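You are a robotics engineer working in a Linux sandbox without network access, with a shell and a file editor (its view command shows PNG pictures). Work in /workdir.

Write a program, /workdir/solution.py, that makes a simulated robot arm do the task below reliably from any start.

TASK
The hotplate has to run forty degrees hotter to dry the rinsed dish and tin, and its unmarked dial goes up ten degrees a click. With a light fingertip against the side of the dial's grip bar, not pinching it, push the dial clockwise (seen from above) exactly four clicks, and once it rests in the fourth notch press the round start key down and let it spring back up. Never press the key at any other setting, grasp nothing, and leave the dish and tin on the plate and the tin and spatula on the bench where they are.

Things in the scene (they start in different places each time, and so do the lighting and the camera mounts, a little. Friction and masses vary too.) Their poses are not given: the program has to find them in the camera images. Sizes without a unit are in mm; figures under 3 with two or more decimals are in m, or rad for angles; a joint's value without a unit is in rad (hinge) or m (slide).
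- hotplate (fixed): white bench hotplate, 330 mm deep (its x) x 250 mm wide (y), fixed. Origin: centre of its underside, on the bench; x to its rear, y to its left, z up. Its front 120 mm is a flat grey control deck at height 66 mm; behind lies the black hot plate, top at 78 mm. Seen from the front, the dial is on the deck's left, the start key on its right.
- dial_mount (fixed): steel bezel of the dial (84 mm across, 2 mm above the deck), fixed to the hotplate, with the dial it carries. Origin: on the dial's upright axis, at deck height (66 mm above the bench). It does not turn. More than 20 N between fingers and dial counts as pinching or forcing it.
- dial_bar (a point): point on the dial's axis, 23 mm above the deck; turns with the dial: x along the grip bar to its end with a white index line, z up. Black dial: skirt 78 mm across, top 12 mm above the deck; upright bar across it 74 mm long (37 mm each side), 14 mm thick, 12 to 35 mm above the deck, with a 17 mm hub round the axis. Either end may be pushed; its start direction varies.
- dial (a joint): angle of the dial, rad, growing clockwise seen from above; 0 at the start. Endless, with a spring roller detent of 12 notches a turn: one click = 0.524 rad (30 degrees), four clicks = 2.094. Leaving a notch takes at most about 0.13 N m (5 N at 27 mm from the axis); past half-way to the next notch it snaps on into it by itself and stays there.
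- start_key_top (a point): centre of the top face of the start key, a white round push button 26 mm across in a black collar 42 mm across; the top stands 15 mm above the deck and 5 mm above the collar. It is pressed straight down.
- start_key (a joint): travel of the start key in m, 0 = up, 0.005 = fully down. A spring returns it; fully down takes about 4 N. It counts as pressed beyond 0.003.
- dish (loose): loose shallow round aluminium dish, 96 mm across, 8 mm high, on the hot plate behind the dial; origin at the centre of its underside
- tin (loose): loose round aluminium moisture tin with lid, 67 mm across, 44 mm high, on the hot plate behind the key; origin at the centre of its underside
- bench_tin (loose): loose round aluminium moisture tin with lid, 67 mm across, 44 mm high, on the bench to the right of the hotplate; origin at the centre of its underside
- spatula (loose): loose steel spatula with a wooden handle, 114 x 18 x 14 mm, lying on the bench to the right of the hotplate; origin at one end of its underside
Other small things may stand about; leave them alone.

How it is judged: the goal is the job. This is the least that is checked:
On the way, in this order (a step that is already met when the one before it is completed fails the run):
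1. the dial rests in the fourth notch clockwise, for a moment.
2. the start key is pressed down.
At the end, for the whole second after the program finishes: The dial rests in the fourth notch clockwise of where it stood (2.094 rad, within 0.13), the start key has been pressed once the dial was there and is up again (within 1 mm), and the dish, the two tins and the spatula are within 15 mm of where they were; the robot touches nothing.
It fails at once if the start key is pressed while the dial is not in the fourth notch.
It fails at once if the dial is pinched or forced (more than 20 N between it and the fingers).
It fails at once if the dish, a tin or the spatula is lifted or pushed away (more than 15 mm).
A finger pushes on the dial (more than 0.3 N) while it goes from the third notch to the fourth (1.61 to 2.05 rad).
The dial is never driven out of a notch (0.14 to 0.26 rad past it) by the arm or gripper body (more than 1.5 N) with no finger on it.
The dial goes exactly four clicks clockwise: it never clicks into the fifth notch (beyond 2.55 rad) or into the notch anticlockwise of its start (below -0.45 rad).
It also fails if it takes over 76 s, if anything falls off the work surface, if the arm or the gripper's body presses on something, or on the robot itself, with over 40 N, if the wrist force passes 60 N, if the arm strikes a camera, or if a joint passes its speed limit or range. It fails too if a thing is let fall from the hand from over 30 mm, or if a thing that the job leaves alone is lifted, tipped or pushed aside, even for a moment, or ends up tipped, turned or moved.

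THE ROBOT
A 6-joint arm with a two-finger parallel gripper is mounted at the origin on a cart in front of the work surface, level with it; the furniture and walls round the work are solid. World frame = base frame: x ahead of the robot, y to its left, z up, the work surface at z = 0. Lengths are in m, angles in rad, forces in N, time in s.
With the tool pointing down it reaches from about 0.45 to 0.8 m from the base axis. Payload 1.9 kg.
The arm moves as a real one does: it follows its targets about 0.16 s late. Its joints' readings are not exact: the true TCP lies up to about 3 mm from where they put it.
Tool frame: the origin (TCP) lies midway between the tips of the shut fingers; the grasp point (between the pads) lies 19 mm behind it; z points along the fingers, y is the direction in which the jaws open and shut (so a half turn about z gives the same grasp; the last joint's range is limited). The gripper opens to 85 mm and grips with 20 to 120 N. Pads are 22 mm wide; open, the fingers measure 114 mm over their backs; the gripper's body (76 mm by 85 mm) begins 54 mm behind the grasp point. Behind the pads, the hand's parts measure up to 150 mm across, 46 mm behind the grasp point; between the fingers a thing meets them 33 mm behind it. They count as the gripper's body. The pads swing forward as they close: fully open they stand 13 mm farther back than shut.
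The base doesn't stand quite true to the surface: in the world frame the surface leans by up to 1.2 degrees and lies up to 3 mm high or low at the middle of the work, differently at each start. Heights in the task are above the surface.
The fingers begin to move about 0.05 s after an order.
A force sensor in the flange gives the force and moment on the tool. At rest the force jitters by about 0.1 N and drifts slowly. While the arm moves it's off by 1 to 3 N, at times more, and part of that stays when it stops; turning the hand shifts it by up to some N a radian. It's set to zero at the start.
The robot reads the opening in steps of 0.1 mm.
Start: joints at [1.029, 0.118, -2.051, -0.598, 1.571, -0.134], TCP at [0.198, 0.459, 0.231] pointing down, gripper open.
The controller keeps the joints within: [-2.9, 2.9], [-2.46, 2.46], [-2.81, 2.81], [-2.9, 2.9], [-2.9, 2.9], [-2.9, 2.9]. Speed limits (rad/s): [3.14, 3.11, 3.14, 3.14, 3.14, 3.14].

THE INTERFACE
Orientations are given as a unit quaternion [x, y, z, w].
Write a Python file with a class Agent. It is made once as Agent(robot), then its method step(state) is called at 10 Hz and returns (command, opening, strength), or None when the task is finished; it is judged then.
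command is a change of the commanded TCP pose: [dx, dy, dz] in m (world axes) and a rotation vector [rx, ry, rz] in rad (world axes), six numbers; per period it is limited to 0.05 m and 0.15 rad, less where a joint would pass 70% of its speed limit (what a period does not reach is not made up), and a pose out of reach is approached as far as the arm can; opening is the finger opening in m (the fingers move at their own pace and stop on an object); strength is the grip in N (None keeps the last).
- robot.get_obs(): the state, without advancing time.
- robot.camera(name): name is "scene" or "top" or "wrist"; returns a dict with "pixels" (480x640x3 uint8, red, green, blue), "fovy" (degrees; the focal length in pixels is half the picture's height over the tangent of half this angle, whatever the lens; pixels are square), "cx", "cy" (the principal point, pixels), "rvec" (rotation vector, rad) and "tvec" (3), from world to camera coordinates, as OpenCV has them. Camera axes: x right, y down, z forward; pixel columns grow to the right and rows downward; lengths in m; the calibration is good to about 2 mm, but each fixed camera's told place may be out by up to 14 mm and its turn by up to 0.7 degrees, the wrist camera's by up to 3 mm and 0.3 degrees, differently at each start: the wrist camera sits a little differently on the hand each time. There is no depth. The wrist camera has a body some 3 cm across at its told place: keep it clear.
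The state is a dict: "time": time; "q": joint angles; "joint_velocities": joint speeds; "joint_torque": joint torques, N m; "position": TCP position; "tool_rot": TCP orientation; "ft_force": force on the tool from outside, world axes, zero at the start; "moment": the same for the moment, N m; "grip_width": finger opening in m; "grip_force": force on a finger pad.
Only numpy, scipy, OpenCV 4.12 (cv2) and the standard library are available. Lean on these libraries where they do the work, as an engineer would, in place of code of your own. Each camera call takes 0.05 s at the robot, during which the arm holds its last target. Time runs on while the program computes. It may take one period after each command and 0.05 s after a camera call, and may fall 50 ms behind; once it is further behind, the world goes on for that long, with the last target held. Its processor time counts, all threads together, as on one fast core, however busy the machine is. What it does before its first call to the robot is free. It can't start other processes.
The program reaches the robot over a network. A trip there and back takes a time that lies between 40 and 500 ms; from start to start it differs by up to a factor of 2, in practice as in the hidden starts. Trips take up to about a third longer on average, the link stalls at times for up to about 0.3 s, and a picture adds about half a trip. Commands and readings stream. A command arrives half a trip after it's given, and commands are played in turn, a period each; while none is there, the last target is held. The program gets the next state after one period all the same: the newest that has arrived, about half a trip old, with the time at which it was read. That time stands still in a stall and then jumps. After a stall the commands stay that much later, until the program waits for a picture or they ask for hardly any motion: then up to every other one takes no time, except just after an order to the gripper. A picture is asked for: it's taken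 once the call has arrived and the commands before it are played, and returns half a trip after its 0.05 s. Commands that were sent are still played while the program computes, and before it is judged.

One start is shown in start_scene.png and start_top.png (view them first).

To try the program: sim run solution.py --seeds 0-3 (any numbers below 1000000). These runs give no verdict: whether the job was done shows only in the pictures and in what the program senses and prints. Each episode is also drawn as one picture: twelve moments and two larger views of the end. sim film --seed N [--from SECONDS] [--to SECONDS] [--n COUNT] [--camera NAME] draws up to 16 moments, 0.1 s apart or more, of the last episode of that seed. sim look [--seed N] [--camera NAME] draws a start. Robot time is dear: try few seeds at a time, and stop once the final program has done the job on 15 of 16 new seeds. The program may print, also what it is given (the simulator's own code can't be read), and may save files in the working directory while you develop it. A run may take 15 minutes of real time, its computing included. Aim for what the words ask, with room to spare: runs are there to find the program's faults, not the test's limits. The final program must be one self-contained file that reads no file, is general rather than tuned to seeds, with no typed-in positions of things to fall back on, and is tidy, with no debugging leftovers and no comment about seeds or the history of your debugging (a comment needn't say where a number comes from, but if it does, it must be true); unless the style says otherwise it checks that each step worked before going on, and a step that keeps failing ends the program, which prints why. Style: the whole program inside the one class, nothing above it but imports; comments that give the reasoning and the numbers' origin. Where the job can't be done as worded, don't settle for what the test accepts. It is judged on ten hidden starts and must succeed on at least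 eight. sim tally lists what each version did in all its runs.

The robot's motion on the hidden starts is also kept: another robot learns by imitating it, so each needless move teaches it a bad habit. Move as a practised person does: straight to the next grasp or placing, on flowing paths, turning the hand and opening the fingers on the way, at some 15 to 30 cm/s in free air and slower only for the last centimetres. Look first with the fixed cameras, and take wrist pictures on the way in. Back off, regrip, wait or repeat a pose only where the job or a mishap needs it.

View /workdir/start_scene.png

View /workdir/start_top.png

```bash
cd /workdir; ls -la; sim --help; sim run --help; sim look --help; sim film --help; python3 -c "import cv2,scipy,numpy;print(cv2.__version__,scipy.__version__,numpy.__version__)"; nproc
```

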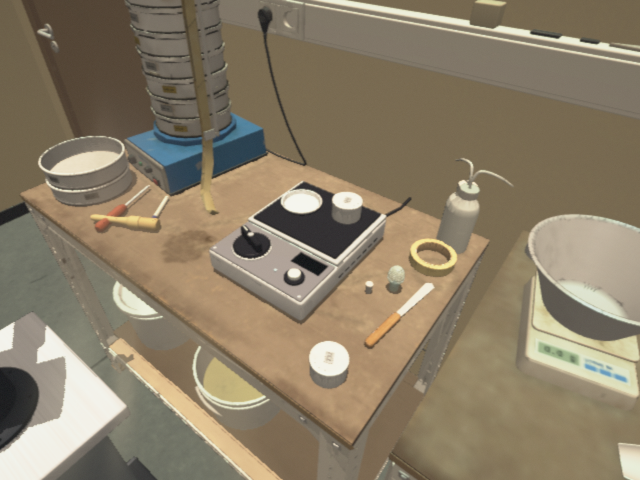

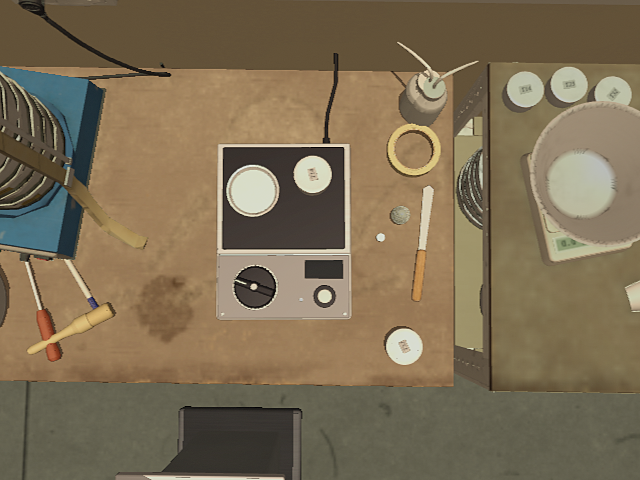

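```text
total 768
drwxr-xr-x  3 agent agent   4096 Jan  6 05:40 .
drwxr-xr-x 23 root  root    4096 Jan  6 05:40 ..
drwxr-xr-x  2 agent agent   4096 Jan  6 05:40 pics
-rw-r--r--  1 agent agent 407247 Jan  1  1970 start_scene.png
-rw-r--r--  1 agent agent 363016 Jan  1  1970 start_top.png
usage: sim [-h] {run,look,film,tally} ...

positional arguments:
  {run,look,film,tally}

options:
  -h, --help            show this help message and exit
usage: sim run [-h] [--seeds SEEDS] [--film] program

positional arguments:
  program

options:
  -h, --help     show this help message and exit
  --seeds SEEDS
  --film
usage: sim look [-h] [--seed SEED] [--camera CAMERA]

options:
  -h, --help       show this help message and exit
  --seed SEED
  --camera CAMERA
usage: sim film [-h] [--seed SEED] [--from START] [--to STOP] [--n N]
                [--camera CAMERA]

options:
  -h, --help       show this help message and exit
  --seed SEED
  --from START
  --to STOP
  --n N
  --camera CAMERA
4.12.0 1.16.1 2.3.5
4
```

```bash
cd /workdir; mkdir -p d; for s in 0 1 2 3 4 5 6 7; do sim look --seed $s --camera top; done; sim look --seed 0 --camera wrist; ls pics
cat > probe.py <<'E'
import numpy as np, pickle, time
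class Agent:
    def __init__(s, robot):
        s.r=robot
    def step(s, st):
        d={'st':st}
        for c in ('top','scene','wrist'):
            d[c]=s.r.camera(c); print(c,{k:v for k,v in d[c].items() if k!='pixels'}, s.r.get_obs()['time'])
        print(st)
        pickle.dump(d,open('d/probe_%d.pkl'%time.time_ns(),'wb'))
        return None
E
sim run probe.py --seeds 0-1; ls d
```

```text
picture: /workdir/pics/look_1.png
picture: /workdir/pics/look_2.png
picture: /workdir/pics/look_3.png
picture: /workdir/pics/look_4.png
picture: /workdir/pics/look_5.png
picture: /workdir/pics/look_6.png
picture: /workdir/pics/look_7.png
picture: /workdir/pics/look_8.png
picture: /workdir/pics/look_9.png
look_1.png
look_2.png
look_3.png
look_4.png
look_5.png
look_6.png
look_7.png
look_8.png
look_9.png
seed 0: ran (2.24 s)
  peaks (forces smoothed over 0.04 s; joint_speed as a share of its limit): {'wrist_N': 0.02, 'joint_speed': 0.0}
  printed:
    top {'fovy': 36.733295270288046, 'cx': 313.9632407677198, 'cy': 246.43842185764885, 'rvec': array([ 2.16996755, -2.17744261,  0.0806676 ]), 'tvec': array([-0.19532926,  0.60889777,  1.35237178])} 0.2083
    scene {'fovy': 60.75669941529074, 'cx': 310.0211475139102, 'cy': 239.6951136268719, 'rvec': array([ 2.0219572 , -1.06901302,  0.4610007 ]), 'tvec': array([-0.51730586,  0.29091668,  0.64130626])} 0.55
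    wrist {'fovy': 69.03536479329506, 'cx': 321.75325109339514, 'cy': 237.00421100374808, 'rvec': array([-2.80852314,  0.58214357,  0.07984773]), 'tvec': array([0.02018924, 0.44484197, 0.51518567])} 0.8333
    {'time': 0.0, 'q': array([ 1.02898615,  0.11819948, -2.0513563 , -0.59755466,  1.57080127,
           -0.13404328]), 'joint_velocities': array([ 0.00042906, -0.00026931, -0.00082485, -0.0001078 , -0.00027859,
            0.00011677]), 'joint_torque': array([-4.44127468e-02, -1.86803676e+01,  1.50791671e+01, -4.41093588e+00,
           -1.07476626e-02,  1.24175704e-02]), 'position': array([0.19815372, 0.45879425, 0.23079752]), 'tool_rot': array([ 8.35631440e-01,  5.49290209e-01, -5.44157514e-04,  2.58423723e-04]), 'ft_force': array([0., 0., 0.]), 'moment': array([-4.81820628e-05, -6.77937016e-04,  4.10091151e-04]), 'grip_force': 0.0, 'grip_width': 0.085347}
seed 1: ran (2.26 s)
  peaks (forces smoothed over 0.04 s; joint_speed as a share of its limit): {'wrist_N': 0.02, 'joint_speed': 0.0}
  printed:
    top {'fovy': 36.733295270288046, 'cx': 313.9632407677198, 'cy': 246.43842185764885, 'rvec': array([ 2.17921463, -2.22090156,  0.05062863]), 'tvec': array([-0.19403969,  0.56902319,  1.36045056])} 0.2333
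    scene {'fovy': 60.75669941529074, 'cx': 310.0211475139102, 'cy': 239.6951136268719, 'rvec': array([ 2.04709956, -1.04723363,  0.47965165]), 'tvec': array([-0.52436816,  0.29986371,  0.61224374])} 0.525
    wrist {'fovy': 69.03536479329506, 'cx': 321.75325109339514, 'cy': 237.00421100374808, 'rvec': array([-2.80853282,  0.58213004,  0.07984512]), 'tvec': array([0.02018969, 0.44484211, 0.51518775])} 0.8333
    {'time': 0.0, 'q': array([ 1.02901677,  0.11820709, -2.0513868 , -0.59757332,  1.57080907,
           -0.13398999]), 'joint_velocities': array([ 5.15682743e-05,  7.98086278e-05, -1.55094249e-04,  6.54606251e-05,
            3.55390272e-04,  7.07020734e-04]), 'joint_torque': array([-2.81933738e-01, -1.83195500e+01,  1.52434881e+01, -4.42314350e+00,
            1.66690198e-02,  2.88684947e-02]), 'position': array([0.19813411, 0.45879446, 0.23078392]), 'tool_rot': array([ 8.35637663e-01,  5.49280731e-01, -5.54599312e-04,  2.59135988e-04]), 'ft_force': array([0., 0., 0.]), 'moment': array([0.00785768, 0.00523815, 0.00296086]), 'grip_force': 0.0, 'grip_width': 0.085347}
2 run
probe_1799214067380049267.pkl
probe_1799214067383840717.pkl
```

```bash
cd /workdir; python3 -c "
import cv2,numpy as np
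I=[cv2.imread('pics/look_%d.png'%i) for i in range(1,10)]
print([i.shape for i in I])
cv2.imwrite('d/m.png',np.vstack([np.hstack(I[i:i+3]) for i in (0,3,6)]))
import pickle,glob
from scipy.spatial.transform import Rotation as R
for f in sorted(glob.glob('d/probe*')):
  d=pickle.load(open(f,'rb'))
  for c in ('top','scene','wrist'):
    Rc=R.from_rotvec(d[c]['rvec']).as_matrix(); p=-Rc.T@d[c]['tvec']; print(c,p)
  Rt=R.from_quat(d['st']['tool_rot']).as_matrix()
  print(Rt.round(3)); print(Rt.T@(p-d['st']['position'])); print((Rt.T@Rc.T).round(3))
"
```

View /workdir/d/m.png

```text
[(480, 640, 3), (480, 640, 3), (480, 640, 3), (480, 640, 3), (480, 640, 3), (480, 640, 3), (480, 640, 3), (480, 640, 3), (480, 640, 3)]
top [ 0.50487262 -0.20145003  1.38448041]
scene [ 0.08459568 -0.59915125  0.61121515]
wrist [0.20721746 0.5304239  0.37339249]
[[ 0.397  0.918 -0.001]
 [ 0.918 -0.397 -0.001]
 [-0.001 -0.    -1.   ]]
[ 0.06918527 -0.02009351 -0.14268896]
[[-0.001 -0.962 -0.273]
 [ 1.    -0.001  0.001]
 [-0.001 -0.273  0.962]]
top [ 0.49256128 -0.21084172  1.39669203]
scene [ 0.05512623 -0.62730407  0.60577413]
wrist [0.20722386 0.5304234  0.37338658]
[[ 0.397  0.918 -0.001]
 [ 0.918 -0.397 -0.001]
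 [-0.001 -0.    -1.   ]]
[ 0.06918284 -0.02010248 -0.14266838]
[[-0.001 -0.962 -0.273]
 [ 1.    -0.001  0.001]
 [-0.001 -0.273  0.962]]
```

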